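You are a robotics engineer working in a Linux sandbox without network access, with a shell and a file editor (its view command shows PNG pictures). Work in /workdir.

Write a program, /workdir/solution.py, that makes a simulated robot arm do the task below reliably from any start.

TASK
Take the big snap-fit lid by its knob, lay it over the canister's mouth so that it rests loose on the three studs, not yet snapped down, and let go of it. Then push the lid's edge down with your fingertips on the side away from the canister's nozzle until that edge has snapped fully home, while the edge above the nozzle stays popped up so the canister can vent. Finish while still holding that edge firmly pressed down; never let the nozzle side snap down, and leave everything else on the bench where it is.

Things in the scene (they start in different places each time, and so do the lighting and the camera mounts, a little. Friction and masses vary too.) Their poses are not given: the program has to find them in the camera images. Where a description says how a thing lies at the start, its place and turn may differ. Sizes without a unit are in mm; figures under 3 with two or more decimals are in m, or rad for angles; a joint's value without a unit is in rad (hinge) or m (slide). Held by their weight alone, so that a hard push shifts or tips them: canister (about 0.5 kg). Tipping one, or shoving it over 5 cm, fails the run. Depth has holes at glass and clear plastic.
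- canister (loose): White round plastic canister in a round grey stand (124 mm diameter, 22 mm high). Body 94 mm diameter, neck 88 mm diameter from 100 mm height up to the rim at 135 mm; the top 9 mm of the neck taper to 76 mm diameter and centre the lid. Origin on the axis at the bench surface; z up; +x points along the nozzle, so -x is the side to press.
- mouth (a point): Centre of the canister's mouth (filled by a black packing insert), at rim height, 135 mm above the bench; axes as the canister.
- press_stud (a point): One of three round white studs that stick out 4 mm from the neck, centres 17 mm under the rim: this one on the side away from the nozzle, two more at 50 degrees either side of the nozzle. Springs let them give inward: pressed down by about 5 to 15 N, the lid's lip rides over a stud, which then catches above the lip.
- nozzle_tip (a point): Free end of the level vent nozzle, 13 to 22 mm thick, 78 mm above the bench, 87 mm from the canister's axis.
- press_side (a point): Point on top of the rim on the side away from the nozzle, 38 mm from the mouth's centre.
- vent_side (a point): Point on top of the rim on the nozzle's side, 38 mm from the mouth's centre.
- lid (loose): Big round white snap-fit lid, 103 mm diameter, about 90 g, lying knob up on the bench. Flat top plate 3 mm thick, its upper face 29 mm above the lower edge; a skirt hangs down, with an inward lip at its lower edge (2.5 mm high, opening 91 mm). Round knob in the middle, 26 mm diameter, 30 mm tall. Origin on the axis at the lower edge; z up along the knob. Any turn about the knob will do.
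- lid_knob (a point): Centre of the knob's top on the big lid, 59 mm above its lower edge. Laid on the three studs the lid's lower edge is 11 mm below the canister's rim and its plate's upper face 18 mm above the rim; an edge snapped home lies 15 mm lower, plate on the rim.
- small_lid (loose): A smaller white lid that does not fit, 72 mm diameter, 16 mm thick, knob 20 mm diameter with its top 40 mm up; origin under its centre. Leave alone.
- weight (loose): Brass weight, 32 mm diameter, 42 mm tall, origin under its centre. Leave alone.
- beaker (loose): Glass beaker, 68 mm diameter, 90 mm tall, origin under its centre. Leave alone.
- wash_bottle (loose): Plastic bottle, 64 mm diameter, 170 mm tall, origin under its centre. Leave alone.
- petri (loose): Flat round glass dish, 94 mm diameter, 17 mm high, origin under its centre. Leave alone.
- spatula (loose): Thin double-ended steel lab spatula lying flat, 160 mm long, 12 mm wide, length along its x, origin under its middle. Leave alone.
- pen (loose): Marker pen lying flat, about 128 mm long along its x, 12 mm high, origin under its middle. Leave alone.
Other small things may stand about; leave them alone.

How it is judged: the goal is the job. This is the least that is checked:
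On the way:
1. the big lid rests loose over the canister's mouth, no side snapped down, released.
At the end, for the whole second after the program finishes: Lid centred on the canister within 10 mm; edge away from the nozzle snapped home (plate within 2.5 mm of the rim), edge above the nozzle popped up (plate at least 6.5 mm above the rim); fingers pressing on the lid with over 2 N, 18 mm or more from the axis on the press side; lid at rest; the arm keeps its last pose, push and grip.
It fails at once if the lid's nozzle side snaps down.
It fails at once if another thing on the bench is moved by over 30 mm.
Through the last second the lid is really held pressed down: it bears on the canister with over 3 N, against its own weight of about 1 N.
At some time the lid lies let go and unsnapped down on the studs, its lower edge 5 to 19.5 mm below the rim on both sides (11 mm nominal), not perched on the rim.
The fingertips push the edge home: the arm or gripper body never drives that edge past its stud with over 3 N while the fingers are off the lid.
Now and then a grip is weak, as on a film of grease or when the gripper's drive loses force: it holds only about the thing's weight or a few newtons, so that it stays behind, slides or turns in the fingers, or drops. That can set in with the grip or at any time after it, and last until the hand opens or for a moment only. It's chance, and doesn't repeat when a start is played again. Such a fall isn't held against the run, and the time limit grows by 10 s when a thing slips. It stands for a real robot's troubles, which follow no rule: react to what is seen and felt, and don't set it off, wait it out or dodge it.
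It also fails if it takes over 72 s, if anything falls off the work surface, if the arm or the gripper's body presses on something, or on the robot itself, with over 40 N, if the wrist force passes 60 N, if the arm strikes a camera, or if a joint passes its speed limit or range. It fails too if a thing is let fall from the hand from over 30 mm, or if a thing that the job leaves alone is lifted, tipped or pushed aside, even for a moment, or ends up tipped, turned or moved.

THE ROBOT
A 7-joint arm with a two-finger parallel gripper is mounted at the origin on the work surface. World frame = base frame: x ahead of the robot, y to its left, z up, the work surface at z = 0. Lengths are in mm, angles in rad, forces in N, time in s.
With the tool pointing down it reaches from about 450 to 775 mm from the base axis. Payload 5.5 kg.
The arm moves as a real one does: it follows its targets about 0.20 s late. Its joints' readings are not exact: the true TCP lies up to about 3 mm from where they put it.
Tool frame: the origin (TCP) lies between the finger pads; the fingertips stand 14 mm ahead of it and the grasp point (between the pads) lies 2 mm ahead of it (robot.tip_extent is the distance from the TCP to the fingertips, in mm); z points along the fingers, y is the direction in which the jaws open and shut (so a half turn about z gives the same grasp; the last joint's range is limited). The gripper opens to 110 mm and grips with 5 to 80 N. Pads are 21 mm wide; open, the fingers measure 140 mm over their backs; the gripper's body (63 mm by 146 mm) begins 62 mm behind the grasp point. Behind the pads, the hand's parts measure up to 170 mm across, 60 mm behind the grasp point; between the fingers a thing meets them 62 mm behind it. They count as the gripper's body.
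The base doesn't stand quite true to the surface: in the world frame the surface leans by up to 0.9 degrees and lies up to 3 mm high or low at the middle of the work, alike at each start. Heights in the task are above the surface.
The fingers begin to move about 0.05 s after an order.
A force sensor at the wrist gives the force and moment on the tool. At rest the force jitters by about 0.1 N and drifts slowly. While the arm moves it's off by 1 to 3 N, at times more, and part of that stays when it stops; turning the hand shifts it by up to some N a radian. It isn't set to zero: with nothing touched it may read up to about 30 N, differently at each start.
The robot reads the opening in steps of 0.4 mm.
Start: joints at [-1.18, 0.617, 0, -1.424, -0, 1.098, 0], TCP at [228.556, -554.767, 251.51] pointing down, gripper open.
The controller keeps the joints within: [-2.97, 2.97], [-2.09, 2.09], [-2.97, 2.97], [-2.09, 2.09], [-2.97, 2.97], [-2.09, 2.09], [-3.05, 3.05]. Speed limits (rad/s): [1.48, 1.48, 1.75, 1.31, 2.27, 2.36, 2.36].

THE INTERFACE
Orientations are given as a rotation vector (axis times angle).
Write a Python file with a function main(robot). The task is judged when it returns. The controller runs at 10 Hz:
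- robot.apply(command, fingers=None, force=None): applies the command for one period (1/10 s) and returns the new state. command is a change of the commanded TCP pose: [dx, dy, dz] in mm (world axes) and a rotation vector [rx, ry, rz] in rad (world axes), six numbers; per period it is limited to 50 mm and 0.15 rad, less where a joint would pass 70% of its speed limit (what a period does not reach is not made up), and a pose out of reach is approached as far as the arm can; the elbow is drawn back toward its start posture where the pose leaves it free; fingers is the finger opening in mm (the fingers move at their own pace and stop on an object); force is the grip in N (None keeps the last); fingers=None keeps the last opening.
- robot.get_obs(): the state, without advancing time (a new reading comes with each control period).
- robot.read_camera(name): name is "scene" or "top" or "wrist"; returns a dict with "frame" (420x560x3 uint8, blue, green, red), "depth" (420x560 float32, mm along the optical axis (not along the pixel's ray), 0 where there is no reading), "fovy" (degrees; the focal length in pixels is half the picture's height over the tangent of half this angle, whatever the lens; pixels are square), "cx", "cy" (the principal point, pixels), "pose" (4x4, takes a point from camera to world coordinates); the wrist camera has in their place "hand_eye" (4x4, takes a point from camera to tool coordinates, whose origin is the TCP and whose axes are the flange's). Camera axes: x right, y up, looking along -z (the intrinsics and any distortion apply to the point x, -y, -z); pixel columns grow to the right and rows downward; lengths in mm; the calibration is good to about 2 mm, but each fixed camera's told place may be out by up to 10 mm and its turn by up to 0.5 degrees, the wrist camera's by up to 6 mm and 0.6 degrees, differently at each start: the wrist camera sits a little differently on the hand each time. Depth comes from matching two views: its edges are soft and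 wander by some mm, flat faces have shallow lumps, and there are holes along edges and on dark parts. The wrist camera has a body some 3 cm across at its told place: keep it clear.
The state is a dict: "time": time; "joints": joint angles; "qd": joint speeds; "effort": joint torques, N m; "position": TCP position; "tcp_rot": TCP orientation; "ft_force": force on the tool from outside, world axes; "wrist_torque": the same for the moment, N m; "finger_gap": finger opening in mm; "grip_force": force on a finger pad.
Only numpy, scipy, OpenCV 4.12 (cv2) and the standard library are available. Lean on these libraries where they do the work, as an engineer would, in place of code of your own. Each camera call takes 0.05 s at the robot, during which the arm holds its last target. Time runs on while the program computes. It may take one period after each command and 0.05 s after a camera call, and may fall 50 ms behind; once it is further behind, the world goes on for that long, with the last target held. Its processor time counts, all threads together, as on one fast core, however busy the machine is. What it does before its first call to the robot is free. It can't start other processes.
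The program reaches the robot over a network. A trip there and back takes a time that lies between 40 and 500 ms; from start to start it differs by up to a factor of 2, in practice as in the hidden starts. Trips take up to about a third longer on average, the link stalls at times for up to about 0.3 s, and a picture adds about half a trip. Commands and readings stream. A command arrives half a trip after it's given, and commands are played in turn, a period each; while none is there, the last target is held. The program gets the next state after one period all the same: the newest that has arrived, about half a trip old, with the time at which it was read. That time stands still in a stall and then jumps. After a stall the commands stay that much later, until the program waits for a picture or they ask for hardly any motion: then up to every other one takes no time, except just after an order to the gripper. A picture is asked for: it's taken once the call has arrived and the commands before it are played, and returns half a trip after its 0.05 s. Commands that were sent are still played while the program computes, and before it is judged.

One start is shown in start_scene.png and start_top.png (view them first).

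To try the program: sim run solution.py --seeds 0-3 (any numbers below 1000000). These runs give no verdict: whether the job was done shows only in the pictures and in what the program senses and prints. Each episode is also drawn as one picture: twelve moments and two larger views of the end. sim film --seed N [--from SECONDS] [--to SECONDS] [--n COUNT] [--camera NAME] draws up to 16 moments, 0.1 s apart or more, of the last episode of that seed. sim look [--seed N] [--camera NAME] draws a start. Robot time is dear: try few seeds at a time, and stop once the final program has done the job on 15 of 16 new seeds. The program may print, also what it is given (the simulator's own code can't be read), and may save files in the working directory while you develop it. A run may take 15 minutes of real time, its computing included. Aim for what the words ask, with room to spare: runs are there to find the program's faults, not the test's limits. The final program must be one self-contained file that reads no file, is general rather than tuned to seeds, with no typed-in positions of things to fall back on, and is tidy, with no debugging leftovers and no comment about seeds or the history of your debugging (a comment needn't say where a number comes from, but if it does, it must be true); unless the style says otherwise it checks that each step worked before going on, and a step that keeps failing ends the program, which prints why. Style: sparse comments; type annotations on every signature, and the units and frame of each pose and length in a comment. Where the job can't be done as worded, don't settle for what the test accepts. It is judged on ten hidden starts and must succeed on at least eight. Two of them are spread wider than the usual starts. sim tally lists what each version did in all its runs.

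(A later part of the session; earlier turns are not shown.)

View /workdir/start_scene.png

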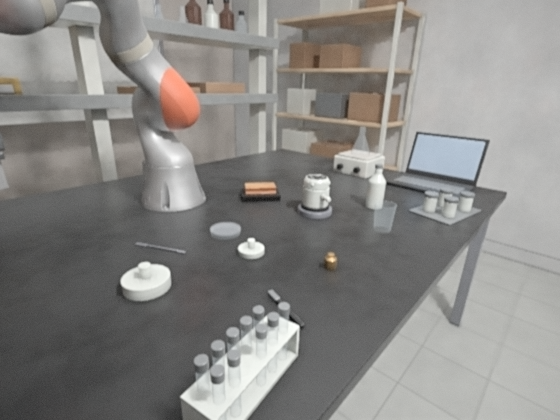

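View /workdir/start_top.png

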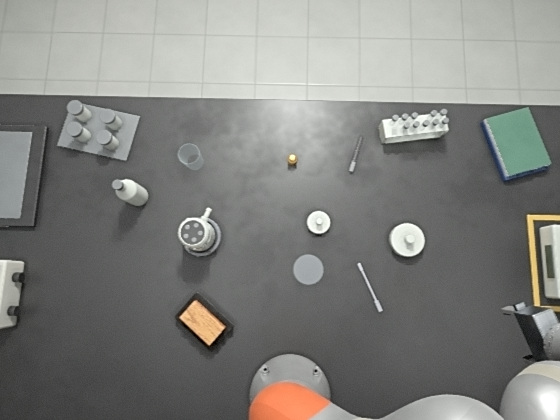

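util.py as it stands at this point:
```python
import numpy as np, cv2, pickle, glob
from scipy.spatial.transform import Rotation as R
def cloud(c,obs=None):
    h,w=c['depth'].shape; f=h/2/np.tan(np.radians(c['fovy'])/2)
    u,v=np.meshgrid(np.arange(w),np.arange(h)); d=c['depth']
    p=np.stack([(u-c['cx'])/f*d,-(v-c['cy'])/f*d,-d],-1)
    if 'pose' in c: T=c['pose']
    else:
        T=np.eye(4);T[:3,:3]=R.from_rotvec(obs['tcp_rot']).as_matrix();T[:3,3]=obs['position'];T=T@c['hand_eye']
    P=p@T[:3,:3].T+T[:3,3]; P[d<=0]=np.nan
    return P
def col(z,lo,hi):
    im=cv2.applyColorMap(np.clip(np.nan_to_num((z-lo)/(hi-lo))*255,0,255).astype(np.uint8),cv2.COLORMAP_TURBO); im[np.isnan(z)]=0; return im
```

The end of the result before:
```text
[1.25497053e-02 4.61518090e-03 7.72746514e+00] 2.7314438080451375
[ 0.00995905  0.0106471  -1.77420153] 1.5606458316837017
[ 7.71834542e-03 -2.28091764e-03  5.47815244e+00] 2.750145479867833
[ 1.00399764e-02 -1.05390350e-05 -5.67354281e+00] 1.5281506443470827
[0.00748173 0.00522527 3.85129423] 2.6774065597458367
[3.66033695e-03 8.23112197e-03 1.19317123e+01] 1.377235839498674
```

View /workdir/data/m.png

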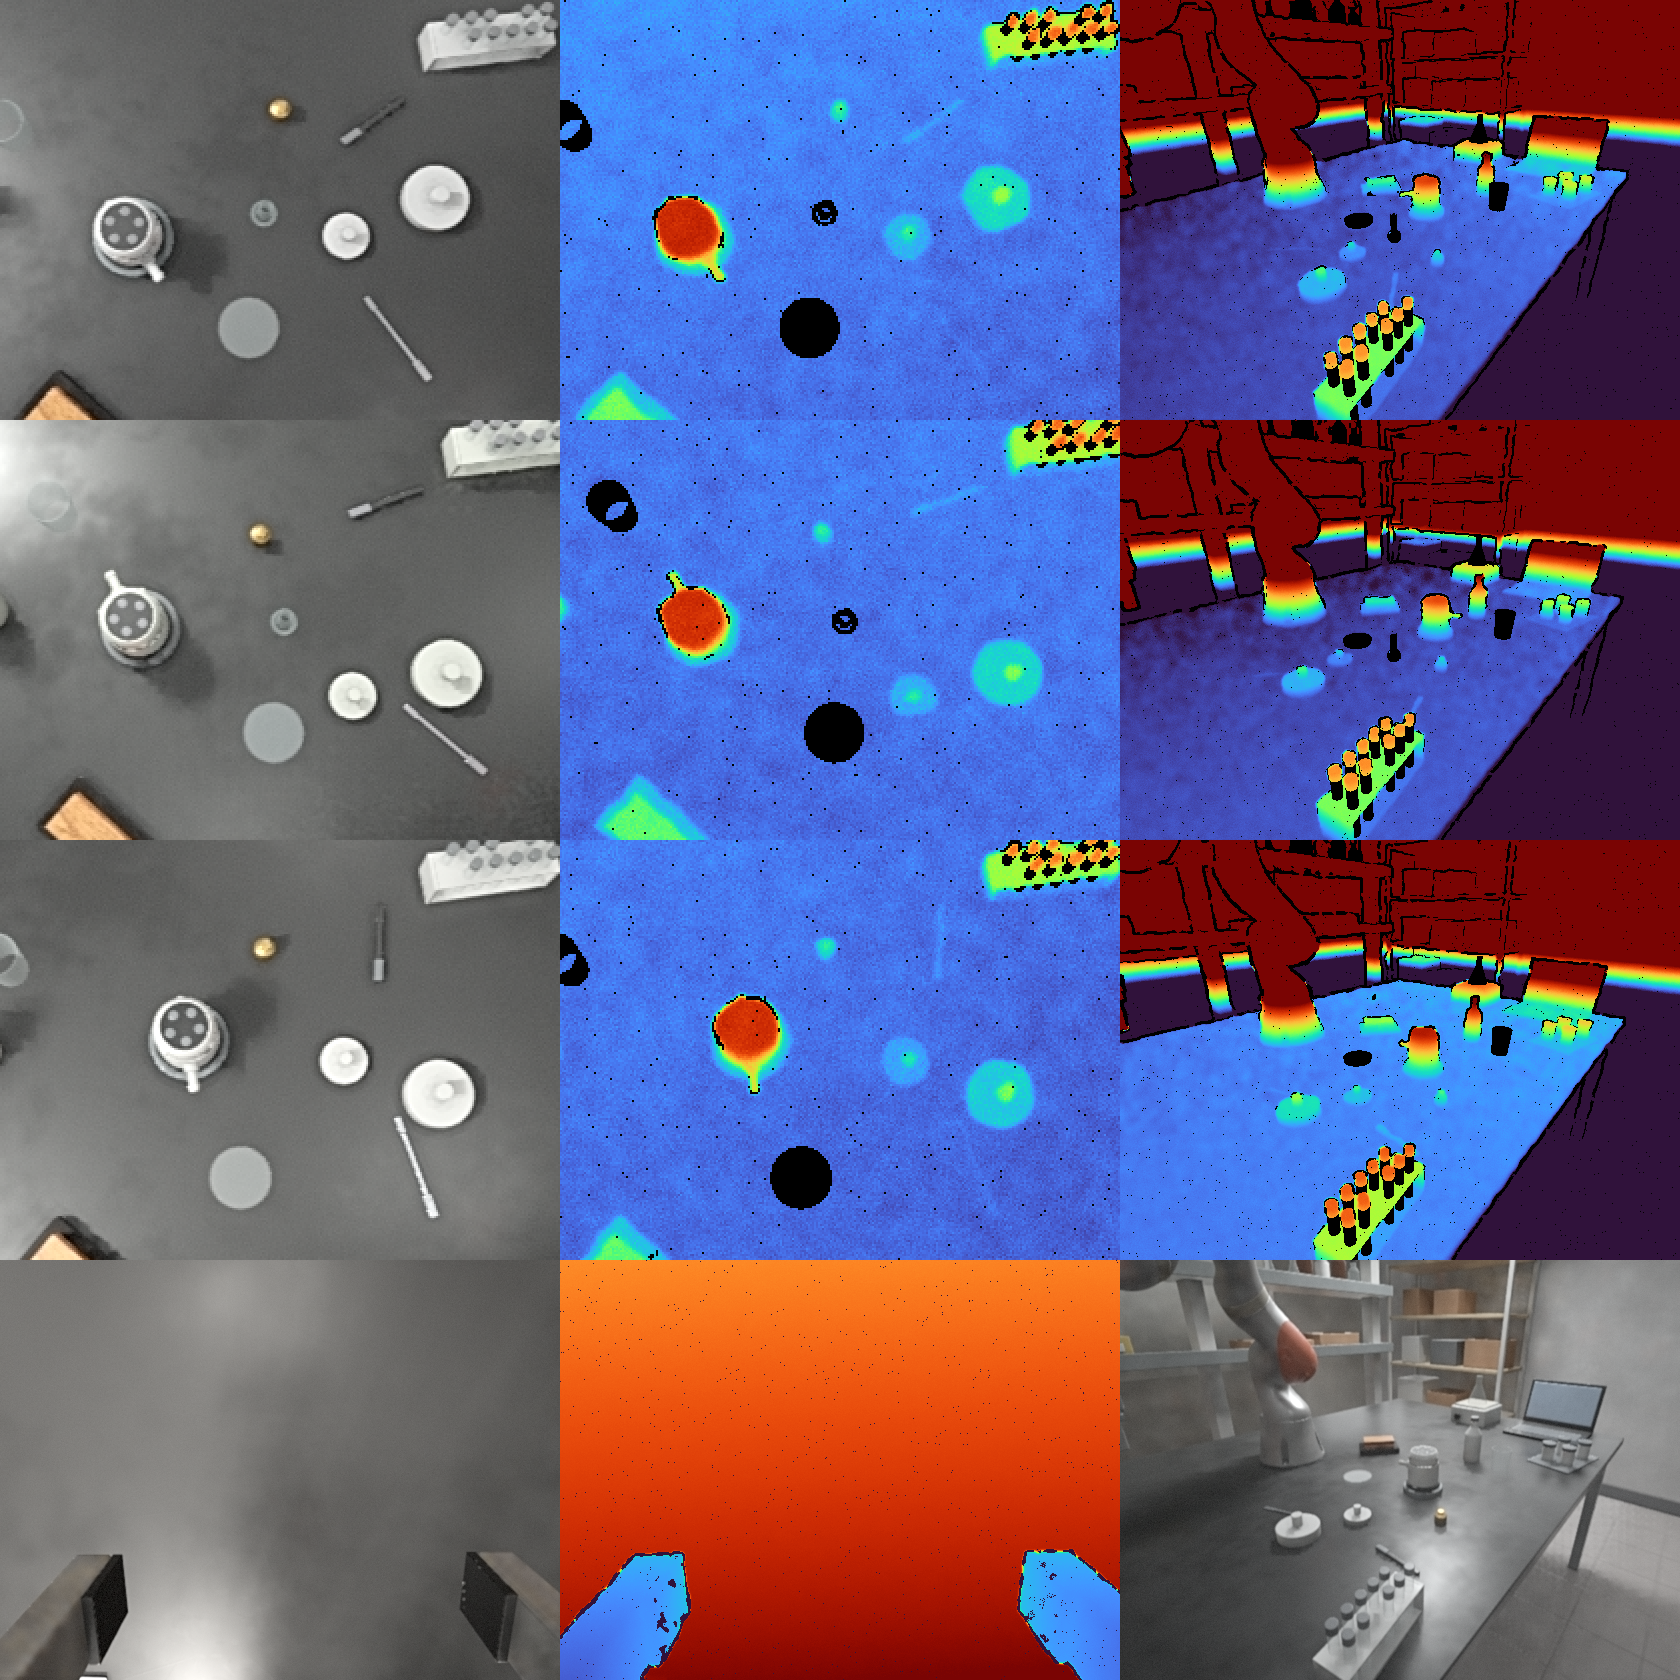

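```bash
cd /workdir; cat > ex1.py <<'E'
import numpy as np, cv2, pickle
from scipy.spatial.transform import Rotation as R
def cloud(c):
    h,w=c['depth'].shape; f=h/2/np.tan(np.radians(c['fovy'])/2)
    u,v=np.meshgrid(np.arange(w),np.arange(h)); d=c['depth']
    p=np.stack([(u-c['cx'])/f*d,-(v-c['cy'])/f*d,-d],-1)[d>0]
    T=c['pose']; return p@T[:3,:3].T+T[:3,3]
def find(P):
    q=P[(P[:,0]>300)&(P[:,0]<800)&(abs(P[:,1])<450)&(abs(P[:,2])<25)]
    for i in range(3):
        A=np.c_[q[:,:2],np.ones(len(q))];k=np.linalg.lstsq(A,q[:,2])[0];r=q[:,2]-A@k;q=q[abs(r)<2.5*r.std()]
    P=P[(P[:,0]>300)&(P[:,0]<800)&(abs(P[:,1])<450)]
    h=P[:,2]-P[:,:2]@k[:2]-k[2]
    from scipy.spatial import cKDTree
    out=[]
    for H,r in((135,45),(29,52)):
        q=P[abs(h-H)<7];t=cKDTree(q[:,:2]);n=t.query_ball_point(q[:,:2],r,return_length=True);c=q[n.argmax(),:2]
        for i in range(3):c=q[np.hypot(*(q[:,:2]-c).T)<r+12,:2].mean(0)
        out.append(c)
    return out
def down(y): return R.from_euler('z',y)*R.from_euler('y',np.pi)
def main(robot):
    log=[];pics={}
    o=robot.get_obs(); S={'p':o['position'].copy(),'r':R.from_rotvec(o['tcp_rot'])}
    def step(p,r,**k):
        o=robot.apply(np.r_[p-S['p'],(r*S['r'].inv()).as_rotvec()],**k);S['p']=p;S['r']=r;log.append(dict(o,cmd=p));return o
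    def wait(n,**k):
        for i in range(n):o=step(S['p'],S['r'],**k);k={}
        return o
    def move(p,yaw,v=300,w=1.2):
        p=np.array(p,float);p0=S['p'];r0=S['r'];d=(down(yaw)*r0.inv()).as_rotvec()
        n=int(max(np.linalg.norm(p-p0)/v*15,np.linalg.norm(d)/w*15,6))
        for i in range(1,n+1):
            s=i/n;s=s*s*(3-2*s);step(p0+(p-p0)*s,R.from_rotvec(d*s)*r0)
        o=wait(7);print(round(o['time'],2),'err',(o['position']-p).round(2),(R.from_rotvec(o['tcp_rot'])*S['r'].inv()).as_rotvec().round(4),o['ft_force'].round(2),o['joints'].round(2))
    def pic(n,cam='wrist'):
        c=robot.read_camera(cam);c['obs']=wait(1);pics[n]=c;return c
    can,lid=find(cloud(pic('top','top')));pic('scene','scene');print(can,lid)
    al=np.arctan2(lid[1],lid[0]);ac=np.arctan2(can[1],can[0])
    move([*lid,260],al);pic('lid260')
    move([*can,260],ac);pic('can260')
    move([*can,190],ac);pic('can190')
    move([*can,200],ac+1.5);pic('can200a')
    move([*can,200],ac-1.5);pic('can200b')
    move([*lid,200],al);pic('lid200')
    wait(12,fingers=0,force=20);pic('shut')
    wait(8,fingers=70)
    move([*lid,110],al);pic('lid110')
    move([*lid,54],al);pic('lid54')
    wait(12,fingers=0,force=30);pic('grip');pic('gs','scene')
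    move([*lid,100],al);pic('held')
    move([*lid,54.5],al);wait(8,fingers=70)
    pickle.dump((pics,log),open('data/ex1_%d.pkl'%int(can[0]),'wb'))
E
sim run ex1.py --seeds 0-1; ls data pics
```

```text
seed 0: ran (31.89 s)
  peaks (forces smoothed over 0.04 s; joint_speed as a share of its limit): {'wrist_N': 2.0, 'joint_speed': 0.47}
  printed:
    [571.18336756  94.62491913] [ 483.69845498 -283.6660952 ]
    3.13 err [-0.06 -0.07 -0.01] [ 0.      0.     -0.0002] [-0.11  4.08 -7.46] [-0.64  0.53  0.15 -1.55 -0.09  1.07  0.06]
    6.07 err [-0.03 -0.09 -0.01] [-0.      0.     -0.0002] [-2.    2.17 -7.27] [ 0.02  0.57  0.21 -1.49 -0.13  1.09  0.09]
    7.72 err [-0.01  0.    0.11] [-0.  0.  0.] [-1.9   2.23 -7.4 ] [ 0.08  0.65  0.12 -1.54 -0.09  0.95  0.06]
    10.58 err [-0.01  0.01 -0.02] [-0.      0.0001 -0.0006] [-0.26 -2.99 -7.29] [-0.03  0.65  0.28 -1.54 -0.2   0.98 -1.35]
    15.37 err [-0.02 -0.01 -0.02] [0.     0.0001 0.0003] [ 2.68  4.17 -7.31] [ 0.36  0.65 -0.28 -1.54  0.2   0.98  1.35]
    18.35 err [ 0.03  0.14 -0.01] [ 0.      0.     -0.0003] [-0.18  3.9  -7.35] [-0.51  0.6  -0.03 -1.6   0.02  0.94 -0.01]
    22.39 err [-0.01  0.    0.14] [0. 0. 0.] [-0.28  4.17 -7.27] [-0.53  0.74 -0.01 -1.64  0.01  0.76 -0.  ]
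    24.06 err [-0.01  0.    0.14] [ 0.  0. -0.] [-0.2   4.09 -7.66] [-0.53  0.85 -0.   -1.63  0.    0.66 -0.  ]
    27.98 err [-0.01  0.   -0.45] [0. 0. 0.] [-0.56  4.09 -8.33] [-0.53  0.76 -0.   -1.64  0.    0.74 -0.  ]
    29.61 err [-0.04  0.03  0.42] [0.0001 0.0001 0.    ] [-0.38  4.31 -8.6 ] [-0.53  0.84 -0.   -1.63  0.    0.67 -0.  ]
seed 1: ran (33.93 s)
  peaks (forces smoothed over 0.04 s; joint_speed as a share of its limit): {'wrist_N': 1.92, 'joint_speed': 0.48}
  printed:
    [601.2514317  244.32788593] [ 592.64035176 -320.99289952]
    3.47 err [-0.09 -0.06 -0.01] [ 0.      0.     -0.0002] [ 1.61 -2.61 -1.79] [-0.56  0.78  0.12 -1.12 -0.09  1.24  0.05]
    7.33 err [-0.01 -0.11 -0.01] [-0.      0.     -0.0002] [ 1.11 -0.68 -1.81] [ 0.28  0.73  0.17 -1.23 -0.12  1.2   0.08]
    9.04 err [-0.01 -0.    0.16] [-0.  0. -0.] [ 1.1  -0.44 -1.9 ] [ 0.33  0.8   0.09 -1.28 -0.08  1.06  0.05]
    11.92 err [-0.01 -0.   -0.02] [-0.      0.     -0.0006] [-2.43  0.13 -2.12] [ 0.24  0.8   0.25 -1.28 -0.2   1.09 -1.38]
    16.69 err [-0.01 -0.01 -0.02] [-0.      0.0001  0.0003] [ 0.76 -4.07 -1.76] [ 0.54  0.8  -0.26 -1.28  0.21  1.09  1.37]
    20.57 err [-0.    0.08 -0.  ] [-0.      0.     -0.0001] [ 1.71 -2.67 -2.08] [-0.49  0.84 -0.01 -1.17  0.01  1.13 -0.01]
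    24.67 err [-0.01  0.    0.16] [ 0.  0. -0.] [ 1.77 -2.51 -1.86] [-0.49  0.95 -0.   -1.21  0.    0.98 -0.  ]
    26.38 err [-0.01 -0.    0.12] [ 0.  0. -0.] [ 1.7  -2.61 -2.06] [-0.5   1.04 -0.   -1.21  0.    0.9  -0.  ]
    29.99 err [-0.03  0.01 -0.13] [ 0.      0.0001 -0.    ] [ 1.65 -2.67 -3.05] [-0.5   0.97 -0.   -1.21  0.    0.96 -0.  ]
    31.65 err [-0.04  0.02  0.04] [ 0.0001  0.0001 -0.    ] [ 1.49 -2.72 -2.71] [-0.5   1.04 -0.   -1.21  0.    0.9  -0.  ]
seed 0 drawn, picture: /workdir/pics/film_6_0.png
seed 1 drawn, picture: /workdir/pics/film_6_1.png
2 run
data:
ex1_571.pkl
ex1_601.pkl
m.png
start_17556.pkl
start_206902.pkl
start_232805.pkl
start_59474.pkl

pics:
film_6_0.png
film_6_1.png
look_1.png
look_2.png
look_3.png
look_4.png
look_5.png
look_6.png
look_7.png
look_8.png
look_9.png
```

```bash
cd /workdir; python3 -c "
from util import *
pics,log=pickle.load(open('data/ex1_571.pkl','rb'))
t=[]
for n,lo,hi in (('lid200',-10,70),('can260',-10,150),('can190',-10,150),('shut',150,260),('lid110',-10,70),('held',50,130)):
    c=pics[n];t.append(np.vstack([c['frame'],col(cloud(c,c['obs'])[...,2],lo,hi)]))
cv2.imwrite('data/m.png',np.vstack([np.hstack(t[:3]),np.hstack(t[3:])]))
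for o in log[-125:]:print(round(o['time'],2),o['cmd'][2].round(1),o['position'][2].round(2),o['ft_force'].round(2),o['finger_gap'],round(o['grip_force'],1))
"
```

View /workdir/data/m.png

View /workdir/pics/film_6_0.png

```text
15.85 200.0 200.0 [ 2.73  4.18 -7.14] 110.595 0.0
15.94 200.0 200.0 [ 2.77  4.26 -7.22] 110.595 0.0
16.03 200.0 199.98 [ 3.06  4.44 -7.1 ] 110.595 0.0
16.14 200.0 199.97 [ 3.26  5.19 -7.41] 110.595 0.0
16.25 200.0 199.96 [ 3.28  4.79 -7.14] 110.595 0.0
16.33 200.0 199.96 [ 3.28  5.25 -7.16] 110.595 0.0
16.4 200.0 199.96 [ 1.85  4.67 -6.86] 110.595 0.0
16.55 200.0 199.98 [ 1.79  4.17 -7.46] 110.595 0.0
16.65 200.0 200.0 [ 2.48  5.19 -7.05] 110.595 0.0
16.73 200.0 199.99 [ 2.34  6.85 -7.41] 110.595 0.0
16.85 200.0 199.98 [ 2.43  4.69 -6.77] 110.595 0.0
16.94 200.0 199.99 [ 2.03  4.16 -7.89] 110.595 0.0
17.02 200.0 199.99 [ 1.19  4.92 -5.96] 110.595 0.0
17.14 200.0 199.99 [ 1.62  5.44 -6.6 ] 110.595 0.0
17.25 200.0 199.99 [ 0.79  3.87 -6.73] 110.595 0.0
17.35 200.0 199.99 [ 0.45  3.83 -7.93] 110.595 0.0
17.46 200.0 200.0 [ 0.37  3.94 -8.14] 110.595 0.0
17.55 200.0 200.0 [ 0.13  4.47 -8.53] 110.595 0.0
17.65 200.0 200.0 [ 0.09  4.16 -7.84] 110.595 0.0
17.75 200.0 200.0 [-0.52  3.08 -7.43] 110.595 0.0
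17.86 200.0 199.99 [-0.16  3.39 -7.57] 110.595 0.0
17.95 200.0 199.99 [-0.49  3.88 -6.72] 110.595 0.0
18.05 200.0 199.99 [-0.26  3.63 -7.01] 110.595 0.0
18.16 200.0 199.99 [-0.23  3.92 -7.45] 110.595 0.0
18.25 200.0 200.0 [-0.49  3.87 -7.35] 110.595 0.0
18.35 200.0 199.99 [-0.18  3.9  -7.35] 110.595 0.0
18.74 200.0 200.0 [-0.21  3.91 -7.26] 110.595 0.0
18.83 200.0 200.0 [-0.24  4.02 -7.26] 110.595 0.0
18.95 200.0 200.0 [-0.16  3.95 -7.3 ] 103.65999999999998 0.0
19.05 200.0 200.0 [-0.07  3.87 -7.27] 68.255 0.0
19.13 200.0 200.0 [-0.07  3.92 -7.31] 33.94499999999999 0.0
19.24 200.0 200.0 [-0.23  3.98 -7.26] 4.015 0.0
19.32 200.0 200.0 [-0.14  3.94 -7.36] 0.73 0.0
19.43 200.0 200.0 [-0.14  3.96 -7.29] 0.365 0.0
19.55 200.0 200.0 [-0.21  3.88 -7.37] 0.365 0.0
19.63 200.0 200.0 [-0.08  4.02 -7.3 ] 0.365 0.0
19.74 200.0 200.0 [-0.23  3.88 -7.25] 0.365 0.0
19.82 200.0 200.0 [-0.17  3.89 -7.19] 0.365 0.0
19.91 200.0 200.0 [-0.15  3.93 -7.31] 0.365 0.0
20.29 200.0 200.0 [-0.11  3.91 -7.3 ] 0.365 0.0
20.38 200.0 200.0 [-0.15  3.87 -7.25] 0.365 0.0
20.48 200.0 200.0 [-0.03  3.95 -7.3 ] 0.365 0.0
20.59 200.0 200.0 [ 0.13  3.88 -7.34] 32.849999999999994 0.0
20.66 200.0 200.0 [-0.08  3.95 -7.34] 57.67 0.0
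20.77 200.0 200.0 [-0.05  3.98 -7.27] 68.62 0.0
20.89 200.0 200.0 [-0.06  3.86 -7.28] 70.08 0.0
20.98 200.0 200.0 [-0.02  3.95 -7.35] 70.08 0.0
21.07 200.0 200.0 [ 0.03  3.98 -7.41] 70.08 0.0
21.19 193.3 200.0 [ 0.05  3.92 -7.28] 70.08 0.0
21.28 176.7 199.98 [-0.08  4.14 -6.95] 70.08 0.0
21.39 155.0 198.17 [-0.33  4.21 -5.84] 70.08 0.0
21.48 133.3 191.98 [-0.53  4.01 -5.66] 70.08 0.0
21.59 116.7 177.46 [-0.39  4.41 -6.32] 70.08 0.0
21.67 110.0 164.1 [-0.2   4.67 -7.03] 70.08 0.0
21.79 110.0 140.42 [-0.19  4.78 -7.71] 70.08 0.0
21.9 110.0 124.22 [-0.37  4.1  -8.53] 70.08 0.0
21.96 110.0 118.66 [-0.17  4.77 -8.8 ] 70.08 0.0
22.08 110.0 112.72 [-0.07  3.91 -7.46] 70.08 0.0
22.15 110.0 111.44 [-0.25  4.15 -7.79] 70.08 0.0
22.15 110.0 111.44 [-0.25  4.15 -7.79] 70.08 0.0
22.39 110.0 110.14 [-0.28  4.17 -7.27] 70.08 0.0
22.82 110.0 110.0 [-0.1   4.27 -7.42] 70.08 0.0
22.93 105.9 110.0 [-0.12  4.23 -7.14] 70.08 0.0
23.01 95.5 109.96 [-0.34  4.3  -6.91] 70.08 0.0
23.1 82.0 108.86 [-0.42  4.3  -6.27] 70.08 0.0
23.23 68.5 102.88 [-0.88  4.46 -6.1 ] 70.08 0.0
23.3 58.1 96.55 [-0.19  4.14 -5.85] 70.08 0.0
23.42 54.0 83.58 [-0.15  4.38 -6.91] 70.08 0.0
23.52 54.0 71.98 [-0.31  4.84 -8.15] 70.08 0.0
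23.62 54.0 62.88 [-0.14  4.   -8.42] 70.08 0.0
23.7 54.0 58.29 [-0.95  4.09 -7.7 ] 70.08 0.0
23.81 54.0 55.56 [ 0.03  4.14 -7.74] 70.08 0.0
23.91 54.0 54.6 [-0.08  3.96 -7.46] 70.08 0.0
24.01 54.0 54.23 [-0.38  4.09 -7.41] 70.08 0.0
24.06 54.0 54.14 [-0.2   4.09 -7.66] 70.08 0.0
24.74 54.0 54.0 [-0.16  3.95 -7.41] 70.08 0.0
24.8 54.0 54.0 [-0.08  4.19 -7.41] 70.08 0.0
24.93 54.0 54.0 [-0.18  4.08 -7.39] 68.255 0.0
25.03 54.0 54.0 [-0.1   4.15 -7.42] 34.31 0.0
25.11 54.0 54.01 [-0.2   3.88 -7.44] 25.185 30.0
25.24 54.0 54.01 [-0.17  3.88 -7.18] 25.185 30.0
25.33 54.0 54.01 [-0.17  3.95 -7.27] 25.185 30.0
25.42 54.0 54.01 [-0.12  3.95 -7.22] 25.185 30.0
25.53 54.0 54.01 [-0.23  3.95 -7.14] 25.185 30.0
25.63 54.0 54.01 [-0.16  3.85 -7.28] 25.185 30.0
25.71 54.0 54.01 [-0.27  3.87 -7.26] 25.185 30.0
25.78 54.0 54.01 [-0.06  3.99 -7.28] 25.185 30.0
25.78 54.0 54.01 [-0.06  3.99 -7.28] 25.185 30.0
26.33 54.0 54.01 [-0.12  3.88 -7.23] 25.185 30.0
26.68 54.0 54.01 [-0.14  3.88 -7.25] 25.185 30.0
26.77 57.4 54.01 [-0.19  3.94 -7.3 ] 25.185 30.0
26.87 65.9 54.01 [-0.2   3.81 -7.42] 25.185 30.0
26.92 77.0 54.13 [-0.16  4.1  -8.98] 25.185 30.0
26.92 88.1 54.13 [-0.16  4.1  -8.98] 25.185 30.0
27.17 96.6 61.97 [-0.33  3.98 -7.57] 25.185 30.0
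27.28 100.0 64.83 [ 0.17  4.11 -9.63] 25.185 30.0
27.38 100.0 69.24 [-0.06  4.2  -9.57] 25.185 30.0
27.44 100.0 74.39 [-0.29  3.91 -8.72] 25.185 30.0
27.57 100.0 85.57 [-0.26  4.32 -7.85] 25.185 30.0
27.67 100.0 92.85 [-0.53  4.15 -7.64] 25.185 30.0
27.74 100.0 96.24 [-0.38  3.91 -7.56] 25.185 30.0
27.87 100.0 98.8 [-0.47  3.88 -8.02] 25.185 30.0
27.98 100.0 99.55 [-0.56  4.09 -8.33] 25.185 30.0
28.29 100.0 99.95 [-0.41  4.2  -8.24] 25.185 30.0
28.42 96.6 99.96 [-0.52  4.21 -8.17] 25.185 30.0
28.42 88.2 99.96 [-0.52  4.21 -8.17] 25.185 30.0
28.42 77.2 99.96 [-0.52  4.21 -8.17] 25.185 30.0
28.71 66.3 97.83 [-0.13  4.4  -8.48] 25.185 30.0
28.79 57.9 97.17 [-0.29  4.3  -7.87] 25.185 30.0
28.89 54.5 94.91 [-0.33  3.91 -7.08] 25.185 30.0
29.0 54.5 88.22 [ 0.39  3.96 -6.89] 25.185 30.0
29.12 54.5 77.67 [ 0.41  4.18 -7.87] 25.185 30.0
29.2 54.5 69.8 [-0.25  3.32 -8.71] 25.185 30.0
29.31 54.5 61.65 [-0.81  3.83 -8.62] 25.185 30.0
29.39 54.5 57.95 [-0.57  4.22 -8.97] 25.185 30.0
29.52 54.5 55.55 [-0.43  4.41 -8.5 ] 25.185 30.0
29.61 54.5 54.92 [-0.38  4.31 -8.6 ] 25.185 30.0
29.72 54.5 54.63 [-0.27  4.06 -8.48] 25.185 30.0
29.82 54.5 54.54 [-0.24  4.33 -7.28] 28.47 0.0
29.88 54.5 54.53 [-0.26  4.3  -7.24] 45.26 0.0
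29.99 54.5 54.51 [-0.26  4.26 -7.41] 67.88999999999999 0.0
30.09 54.5 54.51 [-0.22  4.15 -7.31] 69.715 0.0
30.15 54.5 54.5 [-0.3   4.08 -7.33] 70.08 0.0
30.15 54.5 54.5 [-0.3   4.08 -7.33] 70.08 0.0
30.38 54.5 54.5 [-0.21  4.19 -7.23] 70.08 0.0
```

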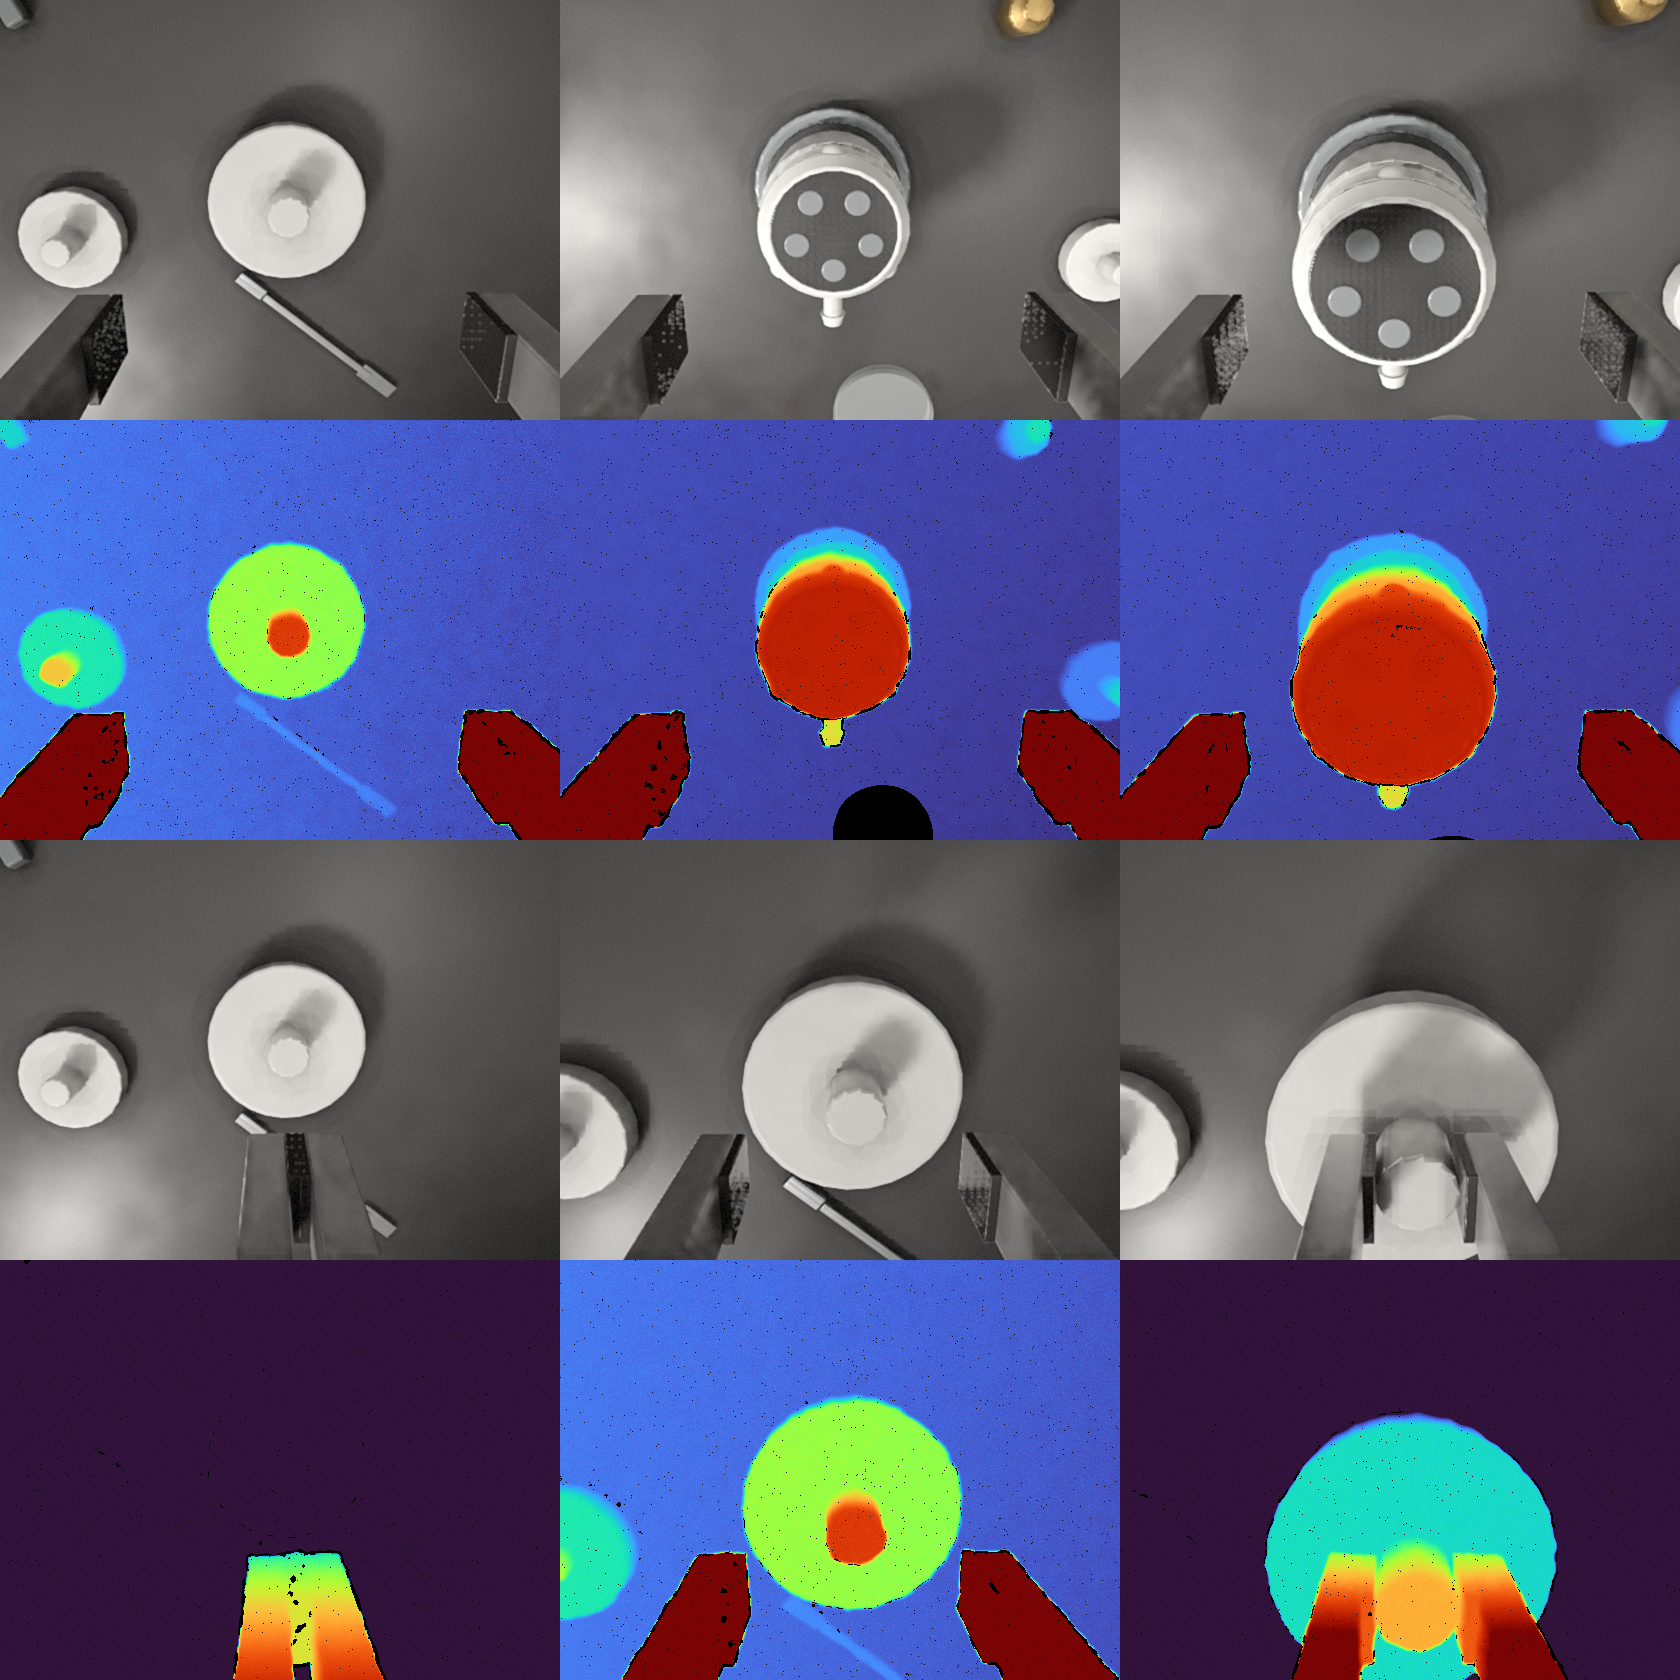

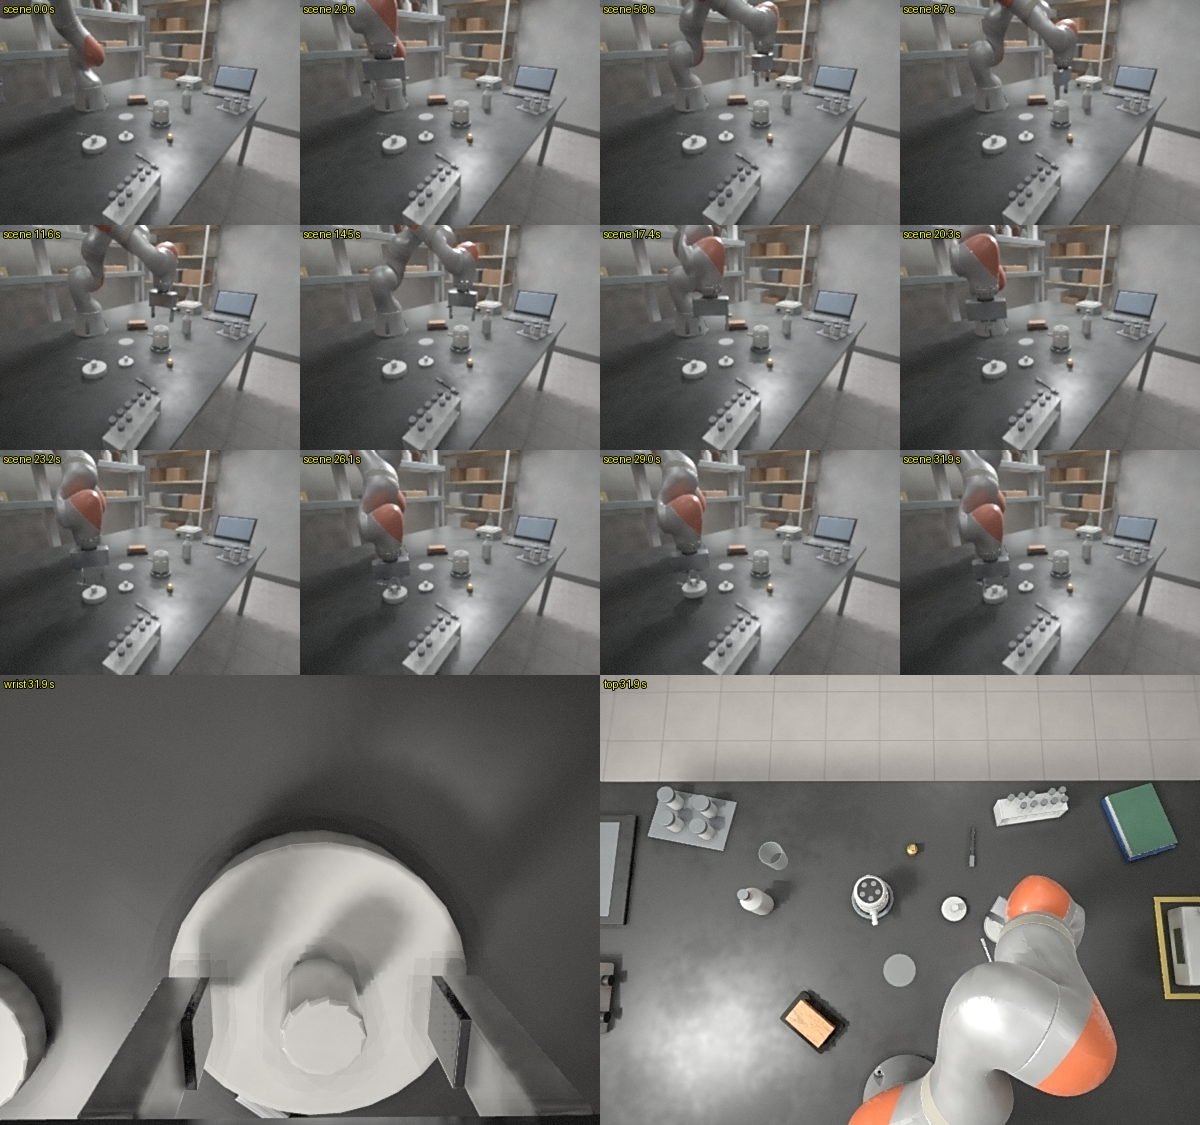

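```bash
cd /workdir; cat > an1.py <<'E'
from util import *
from scipy.optimize import least_squares
np.set_printoptions(precision=2,suppress=True,linewidth=200)
def disc(c,cen,z,r):
    P=cloud(c,c['obs']); near=(np.hypot(*(P[...,:2]-cen).transpose(2,0,1))<r+20)&(abs(P[...,2]-z)<12)
    q=P[near];q=q[abs(q[:,2]-np.median(q[:,2]))<2.5]
    for i in range(4):
        A=np.c_[q[:,:2]-cen,np.ones(len(q))];k=np.linalg.lstsq(A,q[:,2])[0];e=q[:,2]-A@k;q=q[abs(e)<2.5*e.std()]
    h=P[...,2]-(P[...,:2]-cen)@k[:2]-k[2]
    m=(near&(abs(h)<1.5)).astype(np.uint8)
    ct=max(cv2.findContours(m,cv2.RETR_EXTERNAL,cv2.CHAIN_APPROX_NONE)[0],key=cv2.contourArea)[:,0]
    E=P[ct[:,1],ct[:,0],:2]
    (a,b),rr=cv2.minEnclosingCircle(E.astype(np.float32))
    s=least_squares(lambda x:np.hypot(*(E-x[:2]).T)-x[2],[a,b,rr],loss='arctan',f_scale=1.)
    return s.x[:2]-cen,s.x[2].round(2),k[:2]*57.3,k[2].round(2),e.std().round(2),np.median(abs(s.fun)).round(2)
for f in glob.glob('data/ex1*'):
    pics,log=pickle.load(open(f,'rb'));print(f)
    for n in 'can260 can190 can200a can200b'.split():print(n,*disc(pics[n],pics[n]['obs']['position'][:2],135,38))
    for n in 'lid260 lid200 lid110 lid54 grip held'.split():print(n,*disc(pics[n],pics[n]['obs']['position'][:2],29+46*(n=='held'),51.5))
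    for n in 'lid260 lid200 can260 can200a can200b'.split():
        c=pics[n];q=cloud(c,c['obs']).reshape(-1,3);q=q[abs(q[:,2])<12]
        for i in range(5):
            A=np.c_[q[:,:2]-c['obs']['position'][:2],np.ones(len(q))];k=np.linalg.lstsq(A,q[:,2])[0];e=q[:,2]-A@k;q=q[abs(e)<2.5*e.std()]
        print('table',n,k[:2]*57.3,k[2].round(2),e.std().round(2))
    for n in 'shut','lid200','can260','lid110':
        c=pics[n];P=cloud(c,{'tcp_rot':np.zeros(3),'position':np.zeros(3)}).reshape(-1,3);P=P[P[:,2]<20]
        print(n,c['obs']['finger_gap'])
        for z in (-25,-15,-5,5,10,12,13,14,15,16) if n=='shut' else (-5,5):
            q=P[(abs(P[:,2]-z)<.5)];
            if len(q)<3:continue
            x=np.percentile(q[:,0],30);q=q[abs(q[:,0]-x)<1.];print('  ',z,len(q),np.median(q[:,0]).round(2),np.percentile(q[:,1],[1,99]))
E
python3 an1.py; python3 -c "
from util import *
t=[]
for f in sorted(glob.glob('data/start*.pkl'))[:2]:
    d=pickle.load(open(f,'rb'));t.append(cv2.resize(d['scene']['frame'][150:310,120:400],None,fx=4,fy=4,interpolation=cv2.INTER_CUBIC))
pics,log=pickle.load(open('data/ex1_601.pkl','rb'))
t.append(cv2.resize(pics['gs']['frame'][100:320,60:340],None,fx=4,fy=4,interpolation=cv2.INTER_CUBIC))
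cv2.imwrite('data/m.png',np.vstack(t[1:]))"
```

View /workdir/data/m.png

```text
data/ex1_571.pkl
can260 [-9.83  4.34] 38.97 [0.38 0.68] 136.16 0.74 0.4
can190 [-9.29  4.13] 38.77 [0.41 0.6 ] 136.31 0.72 0.36
can200a [-5.87  2.24] 38.92 [-0.11  0.13] 136.3 0.73 0.29
can200b [-8.    7.35] 38.65 [0.91 0.17] 136.14 0.72 0.41
lid260 [-5.4   0.69] 49.96 [0.53 0.69] 28.5 0.75 0.39
lid200 [-5.39  0.41] 50.11 [0.55 0.77] 28.65 0.68 0.36
lid110 [-5.3  -0.34] 50.64 [0.53 0.69] 28.88 0.6 0.33
lid54 [-5.3  -0.76] 50.83 [0.52 0.72] 29.06 0.56 0.53
grip [-3.87  1.56] 50.8 [0.5  0.73] 29.07 0.57 0.51
held [-3.76  1.54] 50.64 [0.47 0.67] 75.0 0.57 0.56
table lid260 [0.52 0.65] -0.69 0.75
table lid200 [0.5  0.68] -0.59 0.7
table can260 [0.24 0.57] 1.48 0.75
table can200a [-0.05 -0.04] 1.66 0.69
table can200b [0.83 0.34] 1.41 0.69
shut 0.365
   -25 220 -7.85 [-15.36  12.01]
   -15 104 -6.84 [-14.92  12.92]
   -5 164 -7.69 [-14.47  12.46]
   5 142 -7.54 [-14.22  12.7 ]
   10 38 -7.41 [-14.61  12.07]
   12 25 -6.4 [-14.31  12.59]
   13 5 -6.18 [-14.73   2.18]
   14 8 -5.65 [-15.61   3.84]
   15 1 -4.92 [3.2 3.2]
   16 12 -5.14 [-14.54  11.85]
lid200 110.595
   -5 174 -7.54 [-70.08  67.49]
   5 127 -7.52 [-69.89  67.53]
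can260 110.595
   -5 178 -7.56 [-70.51  67.88]
   5 135 -7.68 [-69.41  66.42]
lid110 70.08
   -5 153 -7.47 [-49.09  46.83]
   5 135 -7.47 [-48.45  47.92]
data/ex1_601.pkl
can260 [ 5.22 -4.03] 38.93 [0.4  0.16] 136.66 0.76 0.37
can190 [ 5.87 -3.83] 38.74 [0.34 0.27] 136.7 0.71 0.32
can200a [  5.29 -11.18] 38.6 [0.31 0.04] 136.83 0.73 0.42
can200b [13.07 -3.97] 38.85 [0.51 0.16] 136.48 0.72 0.33
lid260 [ 8.07 -7.27] 49.53 [0.31 0.26] 29.12 0.75 0.41
lid200 [ 8.33 -7.32] 49.87 [0.26 0.34] 29.12 0.69 0.38
lid110 [ 8.52 -7.64] 50.41 [0.31 0.39] 29.18 0.61 0.29
lid54 [ 8.74 -7.87] 50.72 [0.29 0.4 ] 29.24 0.57 0.35
grip [12.67 -1.01] 50.53 [0.29 0.42] 29.27 0.58 0.41
held [12.84 -0.97] 50.37 [0.23 0.43] 75.21 0.58 0.41
table lid260 [0.31 0.37] 0.14 0.75
table lid200 [0.3  0.38] 0.12 0.69
table can260 [0.26 0.18] 2.3 0.75
table can200a [ 0.36 -0.08] 2.4 0.69
table can200b [0.47 0.3 ] 2.09 0.69
shut 0.365
   -25 219 -8.68 [-8.87 18.65]
   -15 173 -8.67 [-8.87 18.77]
   -5 157 -8.47 [-8.76 18.41]
   5 138 -8.48 [-8.71 18.01]
   10 59 -8.06 [-8.64 18.24]
   12 18 -7.29 [-5.79 19.15]
   13 16 -7.0 [-9.79 17.01]
   14 14 -6.68 [-8.77 18.88]
   15 10 -6.16 [-9.45 16.12]
   16 6 -5.55 [-10.3   18.85]
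lid200 110.595
   -5 133 -8.42 [-63.16  73.01]
   5 125 -8.52 [-62.41  72.57]
can260 110.595
   -5 152 -8.28 [-63.99  73.56]
   5 128 -8.45 [-62.84  72.37]
lid110 70.08
   -5 170 -8.66 [-42.88  53.15]
   5 135 -8.5 [-43.87  52.67]
```

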